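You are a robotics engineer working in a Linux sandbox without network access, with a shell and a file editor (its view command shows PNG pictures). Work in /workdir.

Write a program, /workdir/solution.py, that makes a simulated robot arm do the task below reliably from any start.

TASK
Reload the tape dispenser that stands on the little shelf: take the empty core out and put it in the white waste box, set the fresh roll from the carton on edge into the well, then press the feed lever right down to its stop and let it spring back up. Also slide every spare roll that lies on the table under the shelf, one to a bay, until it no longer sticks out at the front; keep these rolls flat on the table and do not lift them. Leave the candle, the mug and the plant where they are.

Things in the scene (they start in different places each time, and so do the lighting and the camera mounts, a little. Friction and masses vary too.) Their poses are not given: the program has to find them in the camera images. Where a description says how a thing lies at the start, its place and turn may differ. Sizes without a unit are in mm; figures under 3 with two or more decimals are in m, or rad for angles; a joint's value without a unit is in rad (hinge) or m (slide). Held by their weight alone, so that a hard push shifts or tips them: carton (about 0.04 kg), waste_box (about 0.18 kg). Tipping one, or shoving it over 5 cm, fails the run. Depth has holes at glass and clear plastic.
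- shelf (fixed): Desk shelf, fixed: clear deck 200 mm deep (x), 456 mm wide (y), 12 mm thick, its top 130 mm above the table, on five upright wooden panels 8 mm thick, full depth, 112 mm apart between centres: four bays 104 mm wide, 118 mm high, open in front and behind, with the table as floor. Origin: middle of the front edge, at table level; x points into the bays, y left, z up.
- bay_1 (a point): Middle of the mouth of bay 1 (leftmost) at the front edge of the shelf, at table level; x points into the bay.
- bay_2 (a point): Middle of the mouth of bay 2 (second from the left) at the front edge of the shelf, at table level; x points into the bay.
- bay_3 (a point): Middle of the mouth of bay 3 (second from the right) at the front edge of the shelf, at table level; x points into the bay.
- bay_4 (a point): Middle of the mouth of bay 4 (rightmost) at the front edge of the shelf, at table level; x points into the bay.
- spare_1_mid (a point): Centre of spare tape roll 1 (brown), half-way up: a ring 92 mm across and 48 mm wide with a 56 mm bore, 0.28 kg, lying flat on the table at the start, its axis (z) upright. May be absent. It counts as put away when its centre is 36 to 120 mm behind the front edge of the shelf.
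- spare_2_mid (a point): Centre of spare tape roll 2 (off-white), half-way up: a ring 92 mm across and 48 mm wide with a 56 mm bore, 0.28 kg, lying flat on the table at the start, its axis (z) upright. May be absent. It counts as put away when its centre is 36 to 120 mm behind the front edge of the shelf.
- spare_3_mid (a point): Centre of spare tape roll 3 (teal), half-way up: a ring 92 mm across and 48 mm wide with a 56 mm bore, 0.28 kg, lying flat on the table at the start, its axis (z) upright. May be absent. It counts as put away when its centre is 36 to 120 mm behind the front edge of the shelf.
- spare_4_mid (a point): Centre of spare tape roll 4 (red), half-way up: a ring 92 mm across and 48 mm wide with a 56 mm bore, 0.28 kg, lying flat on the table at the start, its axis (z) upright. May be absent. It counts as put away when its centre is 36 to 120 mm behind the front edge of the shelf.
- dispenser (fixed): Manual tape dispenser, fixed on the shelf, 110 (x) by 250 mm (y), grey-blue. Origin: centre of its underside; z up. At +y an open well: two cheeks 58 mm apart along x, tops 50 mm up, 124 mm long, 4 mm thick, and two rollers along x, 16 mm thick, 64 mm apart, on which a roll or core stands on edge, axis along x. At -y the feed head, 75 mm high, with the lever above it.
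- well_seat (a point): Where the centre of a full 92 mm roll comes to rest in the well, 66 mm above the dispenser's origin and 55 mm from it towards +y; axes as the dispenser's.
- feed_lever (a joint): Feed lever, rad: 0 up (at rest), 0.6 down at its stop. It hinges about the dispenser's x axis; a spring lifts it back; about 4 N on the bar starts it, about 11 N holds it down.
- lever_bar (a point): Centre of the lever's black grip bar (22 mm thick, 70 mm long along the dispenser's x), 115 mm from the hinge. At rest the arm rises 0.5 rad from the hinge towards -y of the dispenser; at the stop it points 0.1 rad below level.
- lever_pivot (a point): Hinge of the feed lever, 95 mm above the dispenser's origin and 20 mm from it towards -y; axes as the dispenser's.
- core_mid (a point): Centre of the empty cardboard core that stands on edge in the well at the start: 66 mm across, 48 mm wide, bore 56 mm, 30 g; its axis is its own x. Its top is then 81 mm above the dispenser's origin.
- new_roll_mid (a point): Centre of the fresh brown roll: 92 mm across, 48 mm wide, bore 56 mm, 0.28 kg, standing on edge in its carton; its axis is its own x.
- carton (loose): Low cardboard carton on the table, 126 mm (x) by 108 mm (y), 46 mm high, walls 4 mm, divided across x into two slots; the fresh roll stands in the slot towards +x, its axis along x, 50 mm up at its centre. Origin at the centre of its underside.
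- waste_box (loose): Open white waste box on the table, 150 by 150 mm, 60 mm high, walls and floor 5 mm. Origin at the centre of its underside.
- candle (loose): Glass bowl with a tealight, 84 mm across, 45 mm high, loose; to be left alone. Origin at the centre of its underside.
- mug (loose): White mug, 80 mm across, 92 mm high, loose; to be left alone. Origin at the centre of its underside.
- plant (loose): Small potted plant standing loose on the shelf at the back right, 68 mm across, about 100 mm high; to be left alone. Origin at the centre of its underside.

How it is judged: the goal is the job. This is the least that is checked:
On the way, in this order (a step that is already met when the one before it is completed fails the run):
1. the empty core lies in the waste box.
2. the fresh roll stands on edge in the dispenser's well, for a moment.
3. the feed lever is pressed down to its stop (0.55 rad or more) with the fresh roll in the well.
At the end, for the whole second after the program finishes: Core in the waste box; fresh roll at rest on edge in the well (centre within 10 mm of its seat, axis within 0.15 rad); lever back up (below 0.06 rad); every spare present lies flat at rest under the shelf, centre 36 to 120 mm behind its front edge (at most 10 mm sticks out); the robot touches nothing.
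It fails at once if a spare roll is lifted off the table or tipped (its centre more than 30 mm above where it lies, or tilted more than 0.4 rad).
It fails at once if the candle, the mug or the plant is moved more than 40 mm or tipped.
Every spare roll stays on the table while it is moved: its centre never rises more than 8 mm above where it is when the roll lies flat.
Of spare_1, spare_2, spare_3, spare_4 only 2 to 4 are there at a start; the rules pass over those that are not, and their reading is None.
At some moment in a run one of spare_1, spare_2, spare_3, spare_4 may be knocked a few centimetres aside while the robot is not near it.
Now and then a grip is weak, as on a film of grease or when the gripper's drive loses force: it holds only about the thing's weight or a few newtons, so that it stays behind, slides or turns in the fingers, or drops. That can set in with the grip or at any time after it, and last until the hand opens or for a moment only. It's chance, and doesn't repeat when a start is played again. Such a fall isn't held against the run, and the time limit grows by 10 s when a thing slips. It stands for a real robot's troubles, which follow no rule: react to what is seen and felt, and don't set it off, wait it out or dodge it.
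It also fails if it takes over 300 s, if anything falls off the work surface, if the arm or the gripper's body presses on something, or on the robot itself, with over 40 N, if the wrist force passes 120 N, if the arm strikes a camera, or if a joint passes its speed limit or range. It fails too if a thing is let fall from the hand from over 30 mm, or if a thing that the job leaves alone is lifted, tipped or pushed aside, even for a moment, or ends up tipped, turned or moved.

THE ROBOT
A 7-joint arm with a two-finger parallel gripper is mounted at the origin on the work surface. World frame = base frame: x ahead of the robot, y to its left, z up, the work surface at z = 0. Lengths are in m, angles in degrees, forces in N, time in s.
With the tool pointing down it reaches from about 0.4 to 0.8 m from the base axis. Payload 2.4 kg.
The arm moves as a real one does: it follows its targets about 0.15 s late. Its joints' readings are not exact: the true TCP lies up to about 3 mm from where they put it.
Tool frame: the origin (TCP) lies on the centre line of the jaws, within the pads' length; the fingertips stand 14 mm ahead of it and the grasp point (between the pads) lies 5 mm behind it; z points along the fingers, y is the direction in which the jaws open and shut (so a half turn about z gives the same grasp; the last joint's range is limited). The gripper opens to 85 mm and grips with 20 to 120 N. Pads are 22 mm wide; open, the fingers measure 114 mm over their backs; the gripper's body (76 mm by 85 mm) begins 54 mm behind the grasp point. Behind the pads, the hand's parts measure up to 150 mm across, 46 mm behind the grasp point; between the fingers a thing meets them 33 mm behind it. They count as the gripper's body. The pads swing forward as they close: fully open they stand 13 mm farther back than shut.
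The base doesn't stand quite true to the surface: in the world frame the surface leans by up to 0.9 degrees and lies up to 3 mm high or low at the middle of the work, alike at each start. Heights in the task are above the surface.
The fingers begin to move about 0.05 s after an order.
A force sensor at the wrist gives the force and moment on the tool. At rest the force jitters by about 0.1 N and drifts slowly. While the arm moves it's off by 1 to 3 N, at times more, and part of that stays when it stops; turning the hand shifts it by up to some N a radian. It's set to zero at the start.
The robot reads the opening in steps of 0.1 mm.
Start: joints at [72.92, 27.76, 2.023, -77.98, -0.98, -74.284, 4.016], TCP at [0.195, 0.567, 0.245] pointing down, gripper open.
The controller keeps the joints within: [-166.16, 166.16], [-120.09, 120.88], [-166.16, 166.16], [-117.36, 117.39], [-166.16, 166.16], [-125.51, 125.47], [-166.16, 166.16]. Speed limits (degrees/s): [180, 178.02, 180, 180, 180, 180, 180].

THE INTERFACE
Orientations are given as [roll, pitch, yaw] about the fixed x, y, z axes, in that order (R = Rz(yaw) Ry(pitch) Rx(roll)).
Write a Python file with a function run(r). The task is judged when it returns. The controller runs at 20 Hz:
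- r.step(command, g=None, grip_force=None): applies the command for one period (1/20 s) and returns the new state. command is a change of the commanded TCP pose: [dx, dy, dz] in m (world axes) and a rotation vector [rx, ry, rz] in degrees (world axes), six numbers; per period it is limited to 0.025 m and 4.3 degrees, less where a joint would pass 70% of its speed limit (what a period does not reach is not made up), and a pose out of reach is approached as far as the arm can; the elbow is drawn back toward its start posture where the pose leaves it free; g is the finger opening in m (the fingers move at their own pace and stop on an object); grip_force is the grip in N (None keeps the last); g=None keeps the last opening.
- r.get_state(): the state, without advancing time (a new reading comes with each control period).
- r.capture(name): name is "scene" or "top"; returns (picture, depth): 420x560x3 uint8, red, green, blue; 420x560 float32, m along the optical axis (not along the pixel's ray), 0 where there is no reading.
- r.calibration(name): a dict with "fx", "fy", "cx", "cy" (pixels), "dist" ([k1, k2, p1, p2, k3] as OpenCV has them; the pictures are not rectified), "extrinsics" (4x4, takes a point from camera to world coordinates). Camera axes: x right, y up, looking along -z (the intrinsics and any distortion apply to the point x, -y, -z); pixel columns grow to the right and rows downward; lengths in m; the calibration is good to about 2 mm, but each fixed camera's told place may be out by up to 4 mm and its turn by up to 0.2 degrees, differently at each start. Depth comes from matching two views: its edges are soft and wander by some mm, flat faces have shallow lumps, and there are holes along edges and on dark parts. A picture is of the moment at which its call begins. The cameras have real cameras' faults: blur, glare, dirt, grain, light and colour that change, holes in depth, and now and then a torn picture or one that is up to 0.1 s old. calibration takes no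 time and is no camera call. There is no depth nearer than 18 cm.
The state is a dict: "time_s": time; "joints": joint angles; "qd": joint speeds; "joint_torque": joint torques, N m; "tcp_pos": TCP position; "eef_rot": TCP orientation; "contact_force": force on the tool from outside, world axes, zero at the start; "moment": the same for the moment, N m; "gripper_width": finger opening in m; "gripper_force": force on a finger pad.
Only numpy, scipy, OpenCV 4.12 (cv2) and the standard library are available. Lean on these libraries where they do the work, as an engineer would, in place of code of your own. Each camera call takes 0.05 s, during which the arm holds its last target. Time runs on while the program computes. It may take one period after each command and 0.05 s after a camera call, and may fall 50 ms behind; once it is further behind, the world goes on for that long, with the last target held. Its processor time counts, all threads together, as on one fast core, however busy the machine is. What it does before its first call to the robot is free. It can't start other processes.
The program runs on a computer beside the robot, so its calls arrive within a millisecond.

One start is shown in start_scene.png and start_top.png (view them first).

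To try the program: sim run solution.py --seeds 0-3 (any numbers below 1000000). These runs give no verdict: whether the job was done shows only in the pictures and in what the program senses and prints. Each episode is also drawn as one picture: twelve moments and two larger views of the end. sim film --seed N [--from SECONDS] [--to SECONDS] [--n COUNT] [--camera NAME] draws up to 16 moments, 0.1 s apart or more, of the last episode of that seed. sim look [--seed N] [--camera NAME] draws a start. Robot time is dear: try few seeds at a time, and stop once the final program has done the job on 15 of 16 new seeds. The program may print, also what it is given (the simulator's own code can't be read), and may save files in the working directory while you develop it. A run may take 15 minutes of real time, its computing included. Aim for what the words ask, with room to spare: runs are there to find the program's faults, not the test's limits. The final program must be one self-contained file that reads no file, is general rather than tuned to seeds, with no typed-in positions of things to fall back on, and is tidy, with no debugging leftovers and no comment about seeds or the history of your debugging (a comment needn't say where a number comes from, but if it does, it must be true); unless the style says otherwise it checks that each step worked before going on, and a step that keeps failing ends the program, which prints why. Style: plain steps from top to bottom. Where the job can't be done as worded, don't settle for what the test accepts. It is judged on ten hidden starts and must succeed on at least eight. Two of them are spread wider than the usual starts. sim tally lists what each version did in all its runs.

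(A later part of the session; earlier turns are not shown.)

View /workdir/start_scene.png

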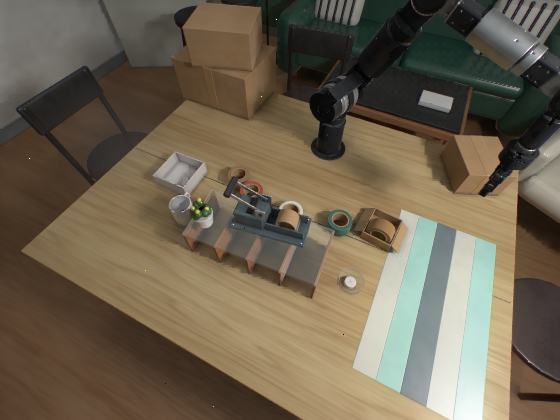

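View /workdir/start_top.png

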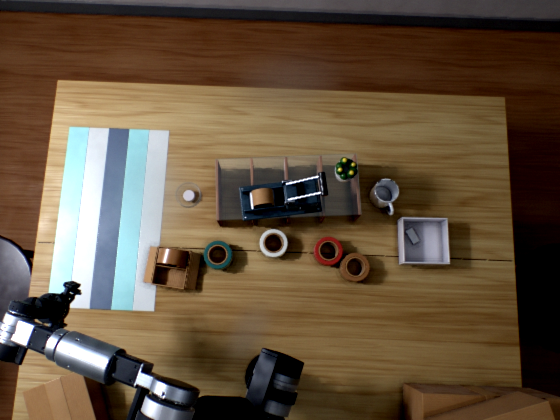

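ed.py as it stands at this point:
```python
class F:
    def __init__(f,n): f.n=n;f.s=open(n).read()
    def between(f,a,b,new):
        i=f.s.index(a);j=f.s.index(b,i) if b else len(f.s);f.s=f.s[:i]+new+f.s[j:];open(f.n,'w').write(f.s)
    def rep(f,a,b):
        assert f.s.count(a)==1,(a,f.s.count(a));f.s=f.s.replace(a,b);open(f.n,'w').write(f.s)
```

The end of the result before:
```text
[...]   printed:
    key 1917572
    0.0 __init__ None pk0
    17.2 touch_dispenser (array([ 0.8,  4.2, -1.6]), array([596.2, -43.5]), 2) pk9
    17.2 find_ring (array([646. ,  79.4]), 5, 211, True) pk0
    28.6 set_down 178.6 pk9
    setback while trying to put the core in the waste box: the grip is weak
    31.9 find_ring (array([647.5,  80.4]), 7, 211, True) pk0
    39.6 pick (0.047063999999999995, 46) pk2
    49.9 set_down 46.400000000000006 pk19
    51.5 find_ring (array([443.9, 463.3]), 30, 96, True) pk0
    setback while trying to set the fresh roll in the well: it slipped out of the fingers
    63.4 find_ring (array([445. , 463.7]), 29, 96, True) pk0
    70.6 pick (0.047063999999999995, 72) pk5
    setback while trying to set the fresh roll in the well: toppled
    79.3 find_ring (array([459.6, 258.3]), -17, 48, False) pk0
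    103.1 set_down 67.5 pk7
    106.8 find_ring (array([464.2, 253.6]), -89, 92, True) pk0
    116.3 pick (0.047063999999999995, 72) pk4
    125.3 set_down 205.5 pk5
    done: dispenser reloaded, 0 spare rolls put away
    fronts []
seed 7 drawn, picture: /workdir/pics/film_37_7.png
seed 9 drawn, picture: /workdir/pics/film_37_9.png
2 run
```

```bash
cd /workdir; sed -n '1,50p;452,522p;555,780p' solution.py; for s in $(seq 500 535); do sim look --seed $s --camera top >/dev/null; done; python3 - <<'E'
import cv2,numpy as np
I=[cv2.resize(cv2.imread(f'pics/look_{s}.png'),(560,420))[110:320,80:510] for s in range(500,536)]
cv2.imwrite('a.png',np.vstack([np.hstack(I[i:i+4]) for i in range(0,36,4)]))
E
```

View /workdir/a.png

```text
"""Reload the tape dispenser and slide the spare rolls under the shelf.

All positions are in the table frame: the world frame, levelled so that z is the height above the table.
"""
import itertools

import cv2
import numpy as np
from scipy import ndimage, optimize, sparse
from scipy.sparse.csgraph import dijkstra
from scipy.spatial.transform import Rotation

# Sizes of the things, m.
ROLL_R, CORE_R, BORE_R, ROLL_W = 0.046, 0.033, 0.028, 0.048
DECK_DEPTH, DECK_WIDTH, DECK_UNDER, DECK_TOP = 0.200, 0.456, 0.118, 0.130
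BAY_Y = (0.168, 0.056, -0.056, -0.168)
PLATE_X, PLATE_Y, PLATE_THICK = 0.110, 0.250, 0.008
WELL_Y, CORE_SEAT, ROLL_SEAT = 0.055, DECK_TOP + 0.048, DECK_TOP + 0.066
PIVOT_Y, PIVOT_Z, LEVER_ARM, BAR_R = -0.020, DECK_TOP + 0.095, 0.115, 0.011
LEVER_RISE, LEVER_STOP = 0.5, 0.6
CARTON_SEAT = 0.050
BOX_SIDE, BOX_FLOOR, BOX_HEIGHT = 0.150, 0.005, 0.060

# The robot, m and rad. Hand positions are those of the shut fingertips.
TIP_AHEAD, TIP_TO_WRIST, PAD_HALF, OPEN = 0.014, 0.314, 0.011, 0.085
NEAREST_WRIST = 0.370
PERIOD = 0.05
TRAVEL_Z, CARRY_HIGH, CARRY_LOW = 0.335, 0.275, 0.165
PARK_BEARING, PARK_RADIUS = np.radians(68), 0.55

# Stowing: x of a roll's centre in the shelf's frame when lined up, in the mouth of its bay, and put away.
LINED_UP, IN_MOUTH, PUT_AWAY = -0.072, -0.033, 0.056
PUSH_TILT = np.radians(25)
TRIES = 5

# The height map covers the part of the table that the arm can work on.
CELL = 0.002
MAP_X, MAP_Y = np.arange(0.16, 0.96, CELL), np.arange(-0.66, 0.66, CELL)
GRID = np.stack(np.meshgrid(MAP_X, MAP_Y, indexing="ij"), axis=-1)
MAP_TOP = 0.305
WORK_MIDDLE = np.array([0.55, 0.0, 0.0])
GOOD_FIT = 0.6
HALF_TURN = np.radians(np.arange(-90, 90, 15))
UP = np.array([0.0, 0.0, 1.0])


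class Failure(Exception):
    """A step that cannot be completed."""


# ---------------------------------------------------------------- the job

class Job:
    """The robot and what it knows of the scene."""

    def __init__(self, r):
        self.eyes = Eyes(r)
        self.shelf = self.eyes.locate_shelf()
        self.dispenser = self.eyes.locate_dispenser()
        self.well = self.dispenser.point(0, WELL_Y)[:2]
        self.from_shelf = self.shelf.distance(GRID, (0, DECK_DEPTH), (-DECK_WIDTH / 2, DECK_WIDTH / 2))
        self.heights = self.before = self.eyes.heights()
        self.box, misfit = match(self.heights, open_box, HALF_TURN / 2, self.from_shelf > BOX_SIDE / 2)
        if misfit > 0.92:
            raise Failure("cannot see the waste box")
        self.in_carton, misfit = match(self.heights, ring_on_edge(ROLL_R, CARTON_SEAT), HALF_TURN, self.from_shelf > 0.02)
        if misfit > GOOD_FIT:
            raise Failure("cannot see the fresh roll in its carton")
        self.spares = self.rolls_on_table()
        self.filled_bays = set()
        self.arm = Arm(r, self.eyes.to_table)

    def look(self):
        self.arm.park()
        self.heights = self.eyes.look()

    def rolls_on_table(self):
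        return flat_rolls(np.where(self.from_shelf > 0, self.heights, np.nan))

    def attempt(self, what, step):
        """Do a step; after a setback, withdraw, look again and retry."""
        self.before = self.heights
        for _ in range(TRIES):
            try:
                return step(self)
            except Setback as setback:
                print(f"setback while trying to {what}: {setback}")
                self.arm.rise(min(self.arm.pose[2] + 0.05, TRAVEL_Z), speed=0.08)
                if not self.arm.holding():
                    self.look()
        raise Failure(f"could not {what} in {TRIES} tries")


def touch_dispenser(job):
    """Touch the core's top and the well's cheeks, to take out the offset between the arm and the cameras."""
    arm, dispenser = job.arm, job.dispenser

    def touch(direction, distance):
        point = arm.feel(direction, distance)
        if point is None:
            raise Setback("nothing was felt where the dispenser was seen")
        arm.move(point - 0.006 * direction, speed=0.08, limit=40.0)
        return point

    core_top, cheek_end, probe_z = CORE_SEAT + CORE_R, WELL_Y + 0.062, DECK_TOP + 0.040
    arm.step(arm.pose, 0.0)
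    arm.travel(job.well, arm.easy_yaw(dispenser.yaw + np.pi / 2, job.well))
    arm.move(at(job.well, core_top + 0.014))
    arm.settle()
    arm.correct(UP * (core_top - touch(-UP, 0.028)[2]))

    arm.move(dispenser.point(0, cheek_end - 0.002, core_top + 0.008), speed=0.12)
    arm.move(dispenser.point(0, cheek_end - 0.002, probe_z), speed=0.05, limit=8.0)
    sides = [dispenser.local(touch(way * dispenser.ahead, 0.045))[0] for way in (1, -1)]
    arm.correct(-np.mean(sides) * dispenser.ahead)

    arm.move(dispenser.point(-0.005, cheek_end + 0.026, probe_z), speed=0.08)
    arm.move(dispenser.point(-0.028, cheek_end + 0.026, probe_z), speed=0.08)
    arm.correct(dispenser.left * (cheek_end + PAD_HALF - dispenser.local(touch(-dispenser.left, 0.03))[1]))


    return frame if misfit < GOOD_FIT else middle, floor + ROLL_W, False


def rake_out(job, xy, top):
    """Press the fingertips on a thing that fell close to the shelf's front, and draw it into the open."""
    arm, shelf = job.arm, job.shelf
    x, y = shelf.local(xy)
    x = min(x + 0.006, -0.004)
    ways = [-Frame(0, 0, shelf.yaw + turn).ahead for turn in np.radians([0, 20, -20, 40, -40])]
    way = min(ways, key=lambda way: max(height_near(job, shelf.point(-0.02, y) + 0.10 * way, 0.035), 0.02))
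    arm.step(arm.pose, 0.0, 60.0)
    arm.travel(shelf.point(-0.07, y), shelf.yaw)
    arm.move(shelf.point(-0.05, y, top + 0.06), tilt=push_tilt(job, y), speed=0.12)
    arm.move(shelf.point(x, y, top + 0.016), speed=0.08)
    arm.settle()
    unloaded = arm.force()
    arm.feel(-UP, arm.pose[2] - ROLL_W / 2, force=2.0)
    while shelf.local(arm.pose)[0] > -0.105:
        push = arm.force() - unloaded
        if np.linalg.norm(push) > 20:
            break
        sink = np.clip(6e-5 * (8.0 - push[2]), -0.001, max(arm.pose[2] - ROLL_W / 2, 0))
        arm.step(arm.pose + np.r_[0.001 * way - sink * UP, 0, -min(0.003, arm.pose[4])])
    arm.give_way(0.001 * UP)
    arm.rise(CARRY_LOW, speed=0.1)
    job.look()


def reach_ring(job, radius, home):
    """Find the core or the fresh roll, raking it out first if it fell too close to the shelf to be gripped."""
    for _ in range(3):
        frame, top, on_edge = find_ring(job, radius, home)
        x, y = job.shelf.local(frame.xy)
        hand_reach = 0.048 + 0.032 * on_edge * abs(np.cos(frame.yaw - job.shelf.yaw)) ** 0.5
        if top > DECK_TOP or not -hand_reach < x < DECK_DEPTH / 2 or abs(y) > DECK_WIDTH / 2 + 0.03:
            return frame, top, on_edge
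        if gap(frame.xy, home) < 0.015:
            return frame, top, on_edge
        rake_out(job, frame.xy, top)
    raise Failure("a fallen thing is stuck under the shelf")


def height_near(job, xy, radius):
    near = gap(GRID, xy) < radius
    heights = np.fmax(job.heights[near], np.where(job.from_shelf[near] < 0, DECK_TOP, 0.0))
    return np.percentile(heights, 97) if near.any() else 0.0


def in_the_way(job, jaws):
    """How low the fingertips of the open hand can go with the jaws along a frame's x."""
    fingers = max(height_near(job, jaws.point(x, 0), 0.012) for x in (-0.052, 0.052))
    knuckles = max(height_near(job, jaws.point(x, 0), 0.026) for x in (-0.058, 0.058))
    return max(fingers, knuckles - 0.045)


def pick(job, point, yaw, size, grip):
    """Grip a thing of the given size with the fingertips at the point, and lift it clear."""
    arm, opening = job.arm, min(size + 0.026, OPEN)
    arm.rise(CARRY_HIGH)
    arm.step(arm.pose, opening)
    arm.travel(point, yaw, TRAVEL_Z if gap(arm.pose, point) > 0.12 else CARRY_HIGH)
    arm.move(point + 0.05 * UP)
    arm.settle()
    arm.move(point, speed=0.035, limit=6.0)
    arm.settle()
    arm.fingers(0.0, comply=True)
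    width = arm.fingers(0.0, grip)
    if not 0.65 * size < width < opening - 0.004:
        arm.fingers(opening)
        raise Setback(f"the fingers closed to {width * 1000:.0f} mm")
    gripped_at = arm.pose[:3].copy()
    arm.move(gripped_at + 0.05 * UP, speed=0.08, limit=25.0)
    arm.wait(0.2)
    check_grip(arm)
    if arm.state["gripper_force"] < 0.4 * grip:
        set_down(arm, gripped_at)
        raise Setback("the grip is weak")


def check_grip(arm):
    if arm.width() < 0.012:
        raise Setback("it slipped out of the fingers")


def carry(job, xy, yaw):
    """Take the held thing to above xy: low along a lane in front of the shelf, and high only over the shelf."""
    arm, shelf = job.arm, job.shelf
    lane_x = np.clip(NEAREST_WRIST + 0.02 - shelf.xy[0], -0.15, -0.10)

    def to_lane(place, hand_yaw):
        x, y = shelf.local(place)
        over_shelf = x > -0.07 and abs(y) < DECK_WIDTH / 2 + 0.08
        z = CARRY_HIGH if over_shelf else CARRY_LOW
        lane = shelf.point(min(x, lane_x), np.clip(y, -DECK_WIDTH / 2 - 0.1, DECK_WIDTH / 2 + 0.1))
        return [np.r_[point, hand_yaw, 0] for point in (at(place, z), at(lane, z), at(lane, CARRY_LOW))]

    arm.follow(to_lane(arm.pose, arm.pose[3]) + to_lane(xy, yaw)[::-1], 0.22, 15.0)
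    arm.settle()
    check_grip(arm)


def set_down(arm, point):
    """Lower the held thing until it rests, and let go. It may hang lower in the fingers than it was gripped."""
    arm.move(at(point, min(point[2] + 0.038, arm.pose[2])), speed=0.2)
    arm.settle()
    touch = arm.feel(-UP, 0.055, speed=0.014, force=3.5)
    if touch is None:
        check_grip(arm)
    arm.fingers(min(arm.width() + 0.022, OPEN))
    arm.rise(arm.pose[2] + 0.05, speed=0.12)


def discard_core(job):
    """Take the core out of the well and put it in the waste box."""
    arm, hanging = job.arm, 0.040
    if core_in_box(job):
        return
    if not arm.holding():
        core, top, on_edge = reach_ring(job, CORE_R, at(job.well, CORE_SEAT))
        bite, size = (0.026, ROLL_W) if on_edge else (0.024, 2 * CORE_R)
        if not on_edge:
            core = min((Frame(*core.xy, yaw) for yaw in HALF_TURN), key=lambda jaws: in_the_way(job, jaws))
        elif gap(core.xy, job.well) < 0.010 and top < CORE_SEAT + CORE_R + 0.006:
            core = Frame(*job.well, job.dispenser.yaw)
        else:
            bite = 0.018
        hanging = (2 * CORE_R if on_edge else ROLL_W) - bite
        pick(job, at(core.xy, top - bite), arm.easy_yaw(core.yaw + np.pi / 2, core.xy), size, 40.0)
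    carry(job, job.box.xy, arm.easy_yaw(job.box.yaw, job.box.xy, np.pi / 2))
    set_down(arm, at(job.box.xy, BOX_FLOOR + hanging))
    job.look()
    if not core_in_box(job):
        raise Setback("the core is not in the waste box")


def core_in_box(job):
    inside = abs(job.box.local(GRID)).max(axis=-1) < BOX_SIDE / 2 - 0.014
    return ((job.heights - job.before)[inside] > 0.016).sum() * CELL ** 2 > 0.0006


def pinch_flat_roll(job, roll, top):
    """Lift a fresh roll that fell flat. It is wider than the jaws, so the leaning hand pinches it off centre."""
    arm, lean, z = job.arm, np.radians(30), top - ROLL_W + 0.010
    bearing = np.arctan2(roll.xy[1], roll.xy[0])

    def hindrance(hand):
        jaws = [Frame(*hand.point(x, 0)[:2], hand.yaw + np.pi / 2) for x in (-0.036, -0.05)]
        return max(*(in_the_way(job, frame) for frame in jaws), height_near(job, hand.point(-0.09, 0), 0.05) - 0.06,
                   z + 0.001 * abs(abs(hand.yaw - bearing) - np.pi / 2))

    hand = min((Frame(*roll.xy, bearing + turn) for turn in np.radians(np.arange(-135, 136, 15))), key=hindrance)
    arm.step(arm.pose, OPEN)
    arm.travel(hand.point(-0.04, 0), hand.yaw)
    arm.move(hand.point(-0.04, 0, top + 0.02), tilt=lean, speed=0.15)
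    arm.settle()
    arm.move(hand.point(-0.04, 0, z), speed=0.03, limit=6.0)
    arm.settle()
    arm.move(hand.point(-0.016, 0, z), speed=0.02, limit=8.0)
    arm.move(hand.point(-0.017, 0, z + 0.002))
    if arm.fingers(0.06, 40.0) < 0.07:
        arm.fingers(OPEN)
        raise Setback("the flat roll slid out of the pinch")
    arm.move(hand.point(-0.017, 0, z + 0.07), speed=0.06, limit=50.0)


def set_on_edge(job):
    """Take the pinched roll to a free place, lean the hand the other way and set the roll down on edge."""
    arm = job.arm
    bare = (job.heights < 0.02) | (gap(GRID, Frame(*arm.pose[[0, 1, 3]]).point(0.017, 0)) < ROLL_R + 0.015)
    room = ndimage.distance_transform_edt(ndimage.binary_closing(bare) & (job.from_shelf > 0.04)) * CELL
    in_reach = (gap(GRID, [0, 0]) > NEAREST_WRIST) & (job.shelf.local(GRID)[..., 0] < -0.11)
    place = GRID[in_reach][(np.minimum(room, 0.075) - 0.05 * gap(GRID, arm.pose))[in_reach].argmax()]
    hand = Frame(*place, job.shelf.yaw + np.copysign(np.pi / 2, place[1]))
    point = hand.point(-0.015, 0, 0.074)
    carry(job, point, hand.yaw)
    arm.move(point + 0.06 * UP, tilt=np.radians(-52))
    set_down(arm, point)
    job.look()


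def load_roll(job):
    """Take the fresh roll from its carton and set it on edge into the well."""
    arm, home, bite = job.arm, at(job.in_carton.xy, CARTON_SEAT), 0.038
    if roll_in_well(job):
        return
    if not arm.holding():
        roll, top, on_edge = reach_ring(job, ROLL_R, home)
        if not on_edge:
            pinch_flat_roll(job, roll, top)
    if arm.holding() and arm.width() > ROLL_W + 0.015:
        set_on_edge(job)
        roll, top, on_edge = reach_ring(job, ROLL_R, home)
        if not on_edge:
            raise Setback("the fresh roll did not stay on edge")
    if not arm.holding():
        pick(job, at(roll.xy, top - bite), arm.easy_yaw(roll.yaw + np.pi / 2, roll.xy), ROLL_W, 70.0)
    carry(job, job.well, arm.easy_yaw(job.dispenser.yaw + np.pi / 2, job.well))
    set_down(arm, at(job.well, ROLL_SEAT + ROLL_R - bite))
    job.look()
    if not roll_in_well(job):
        raise Setback("the fresh roll is not seated in the well")


def roll_in_well(job):
    roll, misfit = match(job.heights, ring_on_edge(ROLL_R, ROLL_SEAT), [job.dispenser.yaw], gap(GRID, job.well) < 0.03)
    return misfit < GOOD_FIT and gap(roll.xy, job.well) < 0.010


def press_lever(job):
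    """Follow the bar's arc down until the stop is felt, let it rise again, and feel that it is back up."""
    arm = job.arm

    def on_bar(angle):
        return job.dispenser.point(0, PIVOT_Y - LEVER_ARM * np.cos(LEVER_RISE - angle),
                                   PIVOT_Z + LEVER_ARM * np.sin(LEVER_RISE - angle) + BAR_R)

    def feel_angle(distance, force):
        touch = arm.feel(-UP, distance, force=force)
        if touch is None:
            raise Setback("the lever did not push back")
        return LEVER_RISE - np.arcsin((touch[2] - BAR_R - PIVOT_Z) / LEVER_ARM)

    yaw = arm.easy_yaw(job.dispenser.yaw + np.pi / 2, on_bar(0))
    stroke = [np.r_[on_bar(angle), yaw, 0] for angle in np.linspace(-0.06, LEVER_STOP - 0.08, 10)]
    arm.step(arm.pose, 0.0, 60.0)
    arm.travel(stroke[0], yaw)
[ WARN:0@0.007] global loadsave.cpp:275 findDecoder imread_('pics/look_500.png'): can't open/read file: check file path/integrity
Traceback (most recent call last):
  File "<stdin>", line 2, in <module>
cv2.error: OpenCV(4.12.0) /io/opencv/modules/imgproc/src/resize.cpp:4208: error: (-215:Assertion failed) !ssize.empty() in function 'resize'
```

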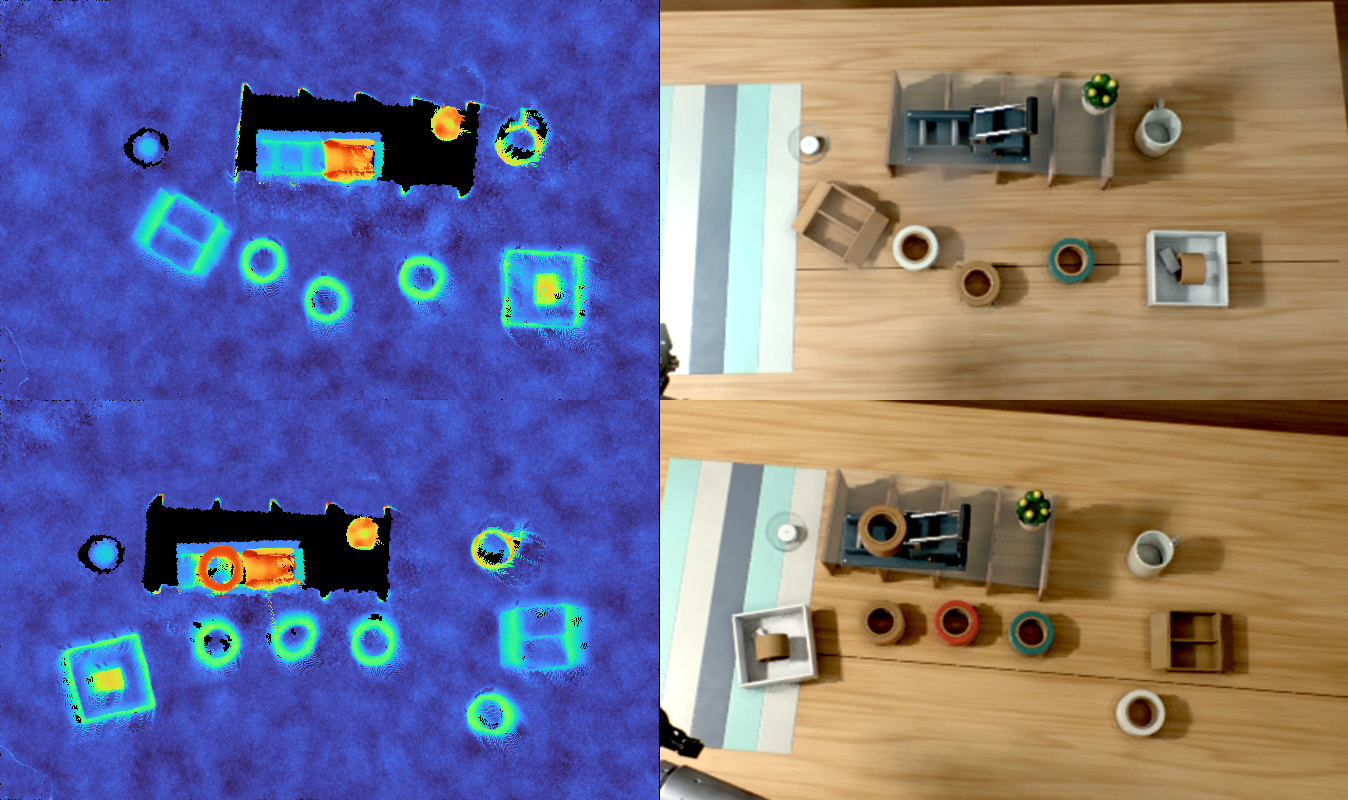

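```bash
cd /workdir; python3 - <<'E'
import cv2,numpy as np,glob
F=sorted(glob.glob('pics/look_*.png'),key=lambda s:int(s[10:-4]))[-36:];print(F[0],len(F))
I=[cv2.putText(cv2.resize(cv2.imread(f),(560,420))[110:320,80:510].copy(),str(500+i),(3,15),0,.5,(255,0,0),2) for i,f in enumerate(F)]
cv2.imwrite('a.png',np.vstack([np.hstack(I[i:i+4]) for i in range(0,36,4)]))
E
```

View /workdir/a.png

```text
pics/look_7.png 36
```

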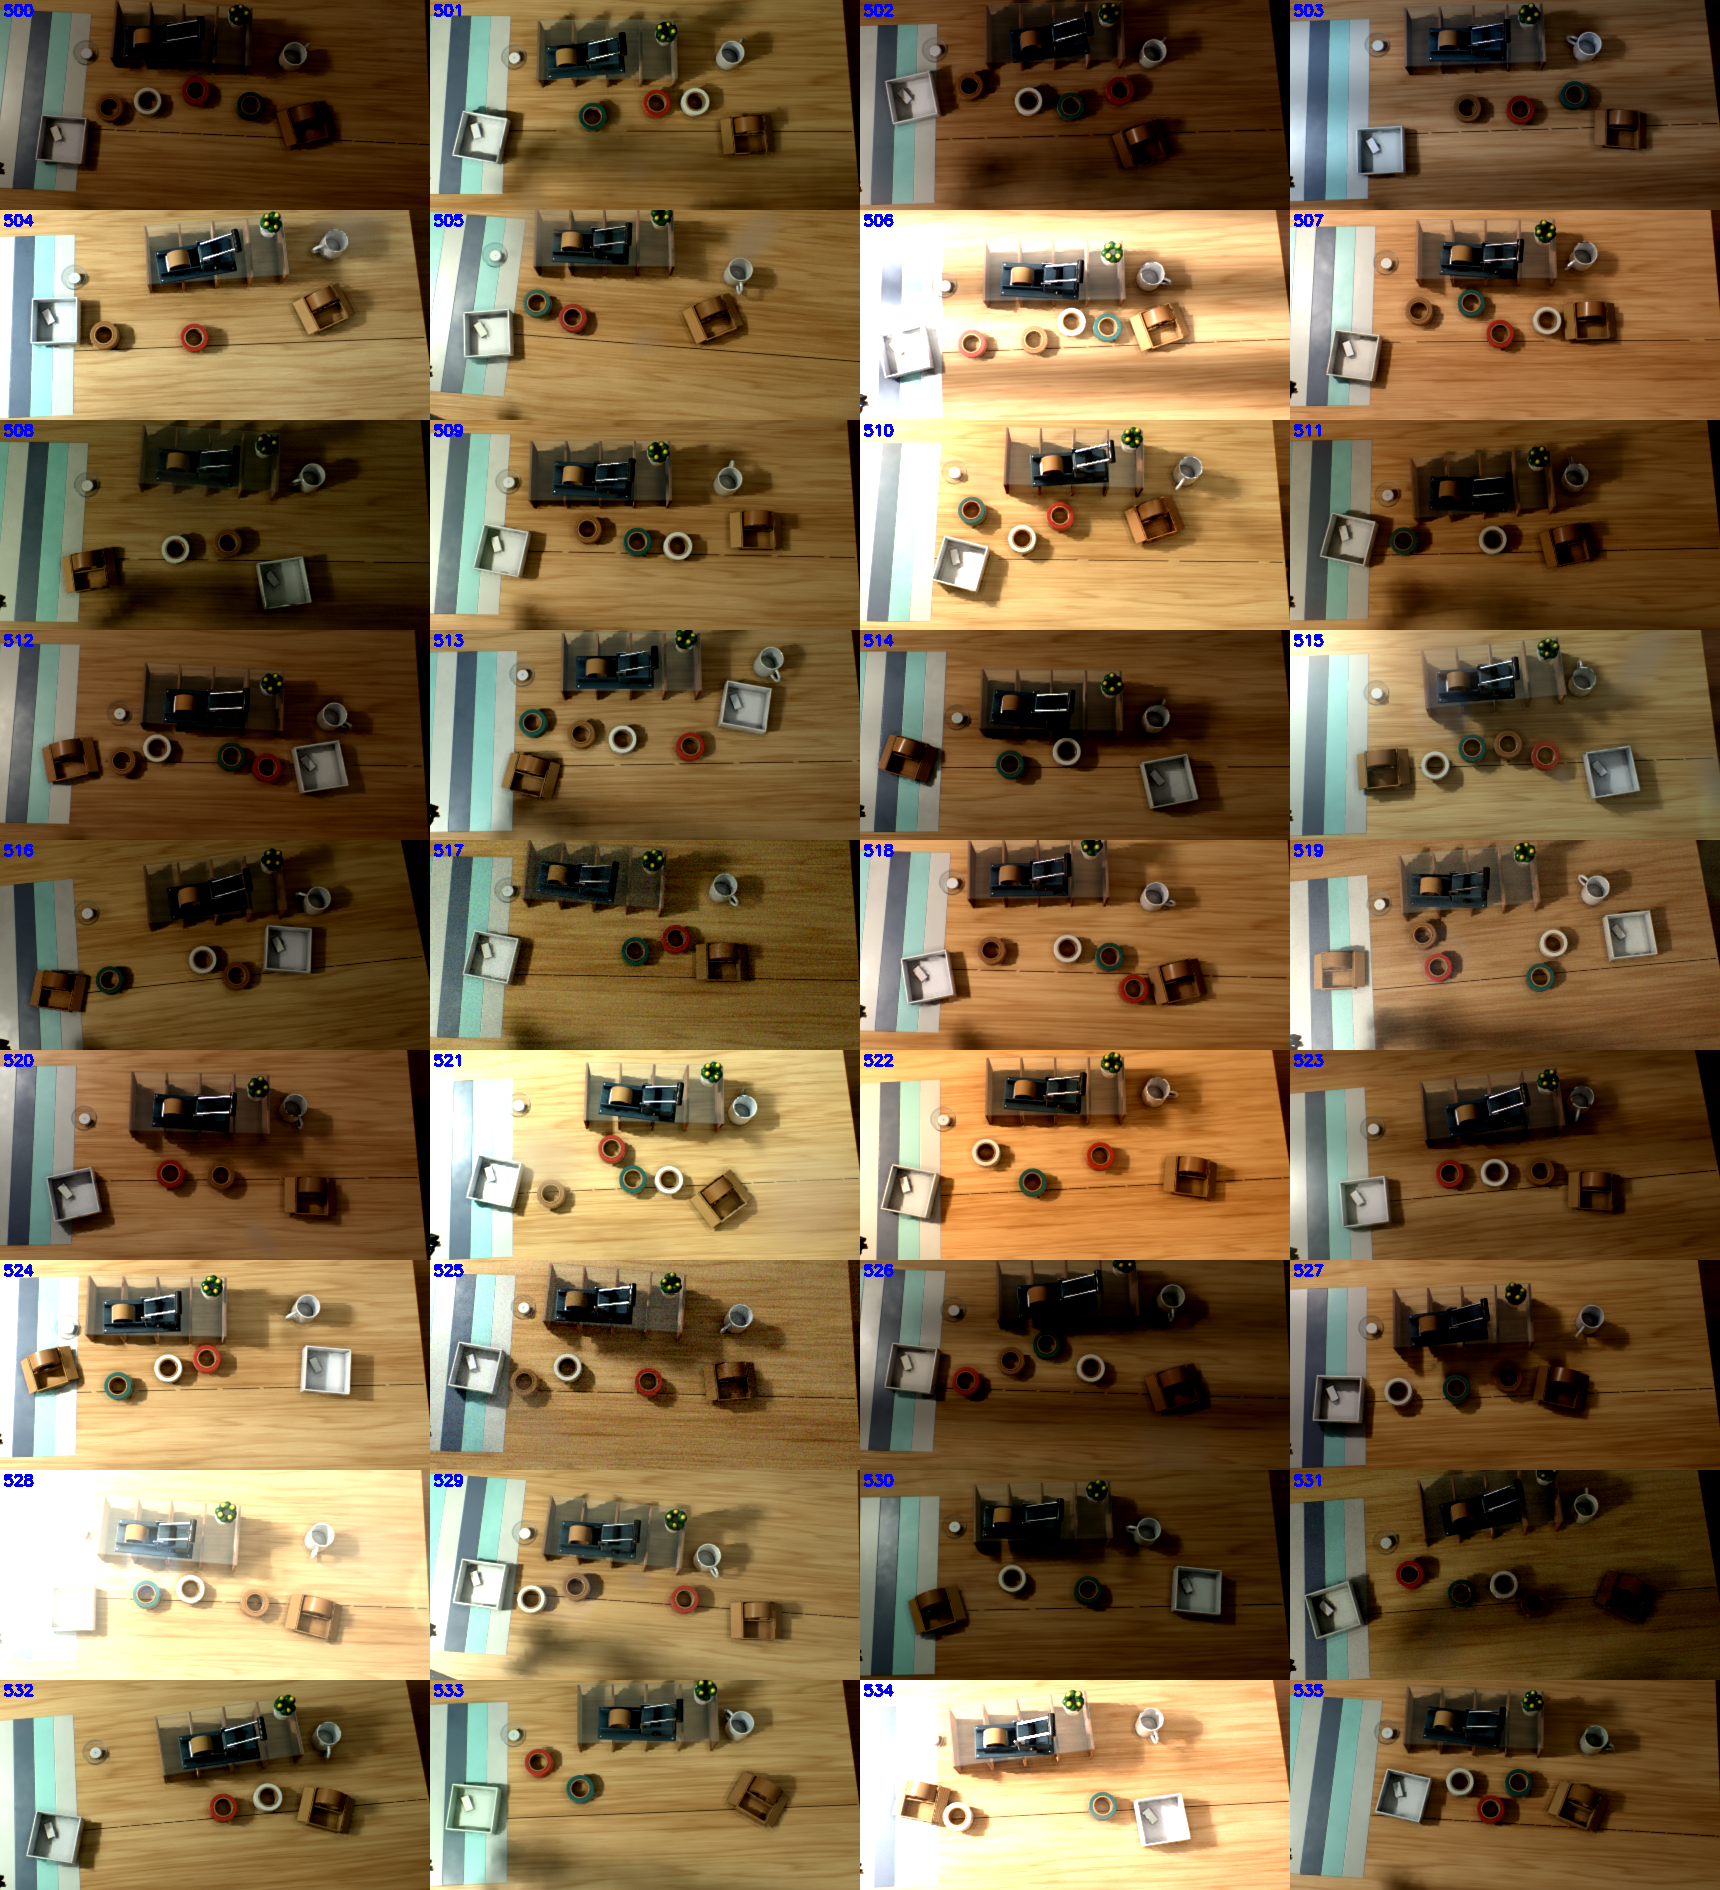

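```bash
cd /workdir; python3 - <<'E'
from ed import F
f=F('solution.py')
f.rep("speed=0.06, limit=50.0)\n","speed=0.06, limit=50.0)\n    arm.wait(0.2)\n    if arm.width() < 0.07:\n        raise Setback(\"the flat roll slid out of the pinch\")\n")
f.rep('''    if arm.fingers(0.06, 40.0) < 0.07:
        arm.fingers(OPEN)
        raise Setback("the flat roll slid out of the pinch")
''',"    arm.fingers(0.06, 40.0)\n")
f.rep("    if arm.width() < 0.012:\n        raise Setback(\"it slipped","    if arm.width() < 0.012:\n        raise Setback(\"it slipped")
f.rep("self.in_carton, misfit = match(self.heights, ring_on_edge(ROLL_R, CARTON_SEAT), HALF_TURN, self.from_shelf > 0.02)","self.in_carton, misfit = match(self.heights, ring_on_edge(ROLL_R, CARTON_SEAT), HALF_TURN,\n                                       self.from_shelf > 0.02)")
f.rep('''    touch = arm.feel(-UP, 0.055, speed=0.014, force=3.5)
    if touch is None:''','''    if arm.feel(-UP, 0.055, speed=0.014, force=3.5) is None:''')
f.rep("PUSH_TILT = np.radians(25)\nTRIES = 5\n","PUSH_TILT = np.radians(25)\n")
f.rep("GOOD_FIT = 0.6\n","\nTRIES = 5\nGOOD_FIT = 0.6\n")
f.rep('''All positions''','''The steps are listed in run() at the end. Each one checks its result and is tried again after a setback.
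All positions''')
E
cat solution.py dbg.py > dev.py; sim run dev.py --seeds 506,512,526,528,531 | grep -v "find_ring\|__init"
```

```text
seed 506: ran (154.39 s, 5.14 s of it while the program computed)
  peaks (forces smoothed over 0.04 s; joint_speed as a share of its limit): {'wrist_N': 22.82, 'joint_speed': 0.31}
  printed:
    key 2196110
    17.3 touch_dispenser (array([-1.1,  3.4, -1.6]), array([540.3,   4.9]), 4) pk11
    23.5 pick (0.047212, 41) pk8
    32.6 set_down 45.3 pk12
    44.8 pick (0.047063999999999995, 72) pk4
    54.2 set_down 206.10000000000002 pk4
    70.1 press_lever 220.5 pk23
    70.1 plan_drag (3, -2, [[-77.0, -178.0], [-72.0, -168.0]]) pk0
    80.8 drag_to_bay  pk4
    88.0 push_in  pk2
    91.4 plan_drag (2, -2, [[-57.0, -56.0], [-72.0, -56.0]]) pk0
    101.4 drag_to_bay  pk3
    108.6 push_in  pk3
    111.5 plan_drag (1, -2, [[-115.0, 66.0], [-72.0, 56.0]]) pk0
    121.9 drag_to_bay  pk3
    129.1 push_in  pk2
    131.7 plan_drag (0, -2, [[-77.0, 307.0], [-72.0, 168.0]]) pk0
    142.7 drag_to_bay  pk3
    149.9 push_in  pk2
    done: dispenser reloaded, 4 spare rolls put away
    fronts [(0, None), (1, None), (2, None), (3, None)]
seed 512: ran (170.82 s, 6.08 s of it while the program computed)
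  peaks (forces smoothed over 0.04 s; joint_speed as a share of its limit): {'wrist_N': 20.58, 'joint_speed': 0.4}
  printed:
    key 2191156
    17.5 touch_dispenser (array([-2.8,  2.1, -1.9]), array([498.5, -74.5]), 4) pk13
    23.7 pick (0.047212, 41) pk10
    33.8 set_down 46.10000000000001 pk15
    setback while trying to set the fresh roll in the well: it slipped out of the fingers
    54.8 pick (0.047063999999999995, 72) pk3
    63.6 set_down 205.5 pk4
    78.5 press_lever 220.5 pk22
    78.5 plan_drag (2, -2, [[-77.0, -74.0], [-72.0, -56.0]]) pk0
    89.8 drag_to_bay  pk2
    97.0 push_in  pk2
    100.3 plan_drag (3, -2, [[-107.0, -191.0], [-72.0, -168.0]]) pk0
    110.1 drag_to_bay  pk3
    117.3 push_in  pk3
    120.4 plan_drag (1, -2, [[-117.0, 287.0], [-127.0, 285.0], [-142.0, 269.0], [-160.0, 228.0], [-158.0, 180.0], [-94.0, 75.0], [-72.0, 56.0]]) pk0
    135.8 drag_to_bay  pk4
    143.0 push_in  pk2
    146.7 plan_drag (0, -2, [[-47.0, 210.0], [-64.0, 208.0], [-67.0, 204.0], [-72.0, 168.0]]) pk0
    157.9 drag_to_bay  pk2
    165.2 push_in  pk2
    done: dispenser reloaded, 4 spare rolls put away
    fronts [(0, 12), (1, 15), (2, None), (3, None)]
seed 526: ran (158.81 s, 5.31 s of it while the program computed)
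  peaks (forces smoothed over 0.04 s; joint_speed as a share of its limit): {'wrist_N': 20.61, 'joint_speed': 0.3}
  printed:
    key 2204890
    17.2 touch_dispenser (array([ 1.1, -0.1, -1.7]), array([624.3, -45.3]), 4) pk11
    23.3 pick (0.046619999999999995, 42) pk3
    31.6 set_down 58.8 pk12
    43.6 pick (0.047063999999999995, 72) pk4
    52.5 set_down 206.10000000000002 pk4
    67.5 press_lever 218.7 pk21
    67.5 plan_drag (3, 4, [[-152.0, -70.0], [-72.0, -168.0]]) pk0
    80.3 drag_to_bay  pk3
    87.5 push_in  pk2
    90.0 plan_drag (2, 4, [[-67.0, 73.0], [-75.0, -46.0], [-72.0, -56.0]]) pk0
    102.0 drag_to_bay  pk3
    109.2 push_in  pk2
    112.0 plan_drag (1, 4, [[-118.0, 192.0], [-106.0, 156.0], [-108.0, 136.0], [-72.0, 56.0]]) pk0
    124.8 drag_to_bay  pk3
    132.0 push_in  pk2
    135.0 plan_drag (0, 4, [[-179.0, 340.0], [-123.0, 278.0], [-72.0, 168.0]]) pk0
    146.9 drag_to_bay  pk3
    154.1 push_in  pk2
    done: dispenser reloaded, 4 spare rolls put away
    fronts [(0, 15), (1, None), (2, None), (3, 16)]
seed 528: ran (135.42 s, 4.47 s of it while the program computed)
  peaks (forces smoothed over 0.04 s; joint_speed as a share of its limit): {'wrist_N': 21.79, 'joint_speed': 0.31}
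  printed:
    key 2036024
    17.4 touch_dispenser (array([ 1.3,  6.3, -1.2]), array([518.8,  94.1]), 3) pk10
    23.5 pick (0.047212, 41) pk8
    31.7 set_down 45.2 pk16
    43.5 pick (0.047063999999999995, 72) pk3
    53.3 set_down 204.0 pk4
    66.5 press_lever 221.1 pk23
    66.5 plan_drag (2, -3, [[-76.0, -85.0], [-72.0, -56.0]]) pk0
    77.7 drag_to_bay  pk4
    84.9 push_in  pk3
    88.5 plan_drag (3, -3, [[-104.0, -300.0], [-93.0, -263.0], [-94.0, -243.0], [-69.0, -186.0], [-72.0, -168.0]]) pk0
    101.8 drag_to_bay  pk5
    109.0 push_in  pk3
    112.9 plan_drag (1, -3, [[-108.0, 60.0], [-90.0, 61.0], [-72.0, 56.0]]) pk0
    123.7 drag_to_bay  pk6
    130.9 push_in  pk4
    done: dispenser reloaded, 3 spare rolls put away
    fronts [(1, None), (2, None), (3, 16)]
seed 531: ran (159.74 s, 4.89 s of it while the program computed)
  peaks (forces smoothed over 0.04 s; joint_speed as a share of its limit): {'wrist_N': 19.62, 'joint_speed': 0.35}
  printed:
    key 2138752
    17.3 touch_dispenser (array([-1.1,  1.7, -1.9]), array([625.6, -53.3]), 4) pk9
    23.4 pick (0.047212, 41) pk7
    32.8 set_down 44.39999999999999 pk12
    44.8 pick (0.047063999999999995, 72) pk3
    54.3 set_down 203.8 pk4
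    68.8 press_lever 218.7 pk20
    68.8 plan_drag (2, 3, [[-168.0, -17.0], [-131.0, -32.0], [-111.0, -33.0], [-72.0, -56.0]]) pk0
    80.1 drag_to_bay  pk5
    87.3 push_in  pk3
    90.1 plan_drag (0, 3, [[-96.0, 291.0], [-99.0, 226.0], [-72.0, 168.0]]) pk0
    102.8 drag_to_bay  pk4
    110.0 push_in  pk2
    112.7 plan_drag (1, 3, [[-180.0, 127.0], [-165.0, 109.0], [-72.0, 56.0]]) pk0
    124.2 drag_to_bay  pk3
    131.4 push_in  pk2
    134.4 plan_drag (3, 3, [[-244.0, -109.0], [-175.0, -110.0], [-72.0, -168.0]]) pk0
    148.0 drag_to_bay  pk4
    155.2 push_in  pk3
    done: dispenser reloaded, 4 spare rolls put away
    fronts [(0, 14), (1, None), (2, None), (3, 18)]
seed 506 drawn, picture: /workdir/pics/film_42_506.png
seed 512 drawn, picture: /workdir/pics/film_42_512.png
seed 526 drawn, picture: /workdir/pics/film_42_526.png
seed 528 drawn, picture: /workdir/pics/film_42_528.png
seed 531 drawn, picture: /workdir/pics/film_42_531.png
5 run
```

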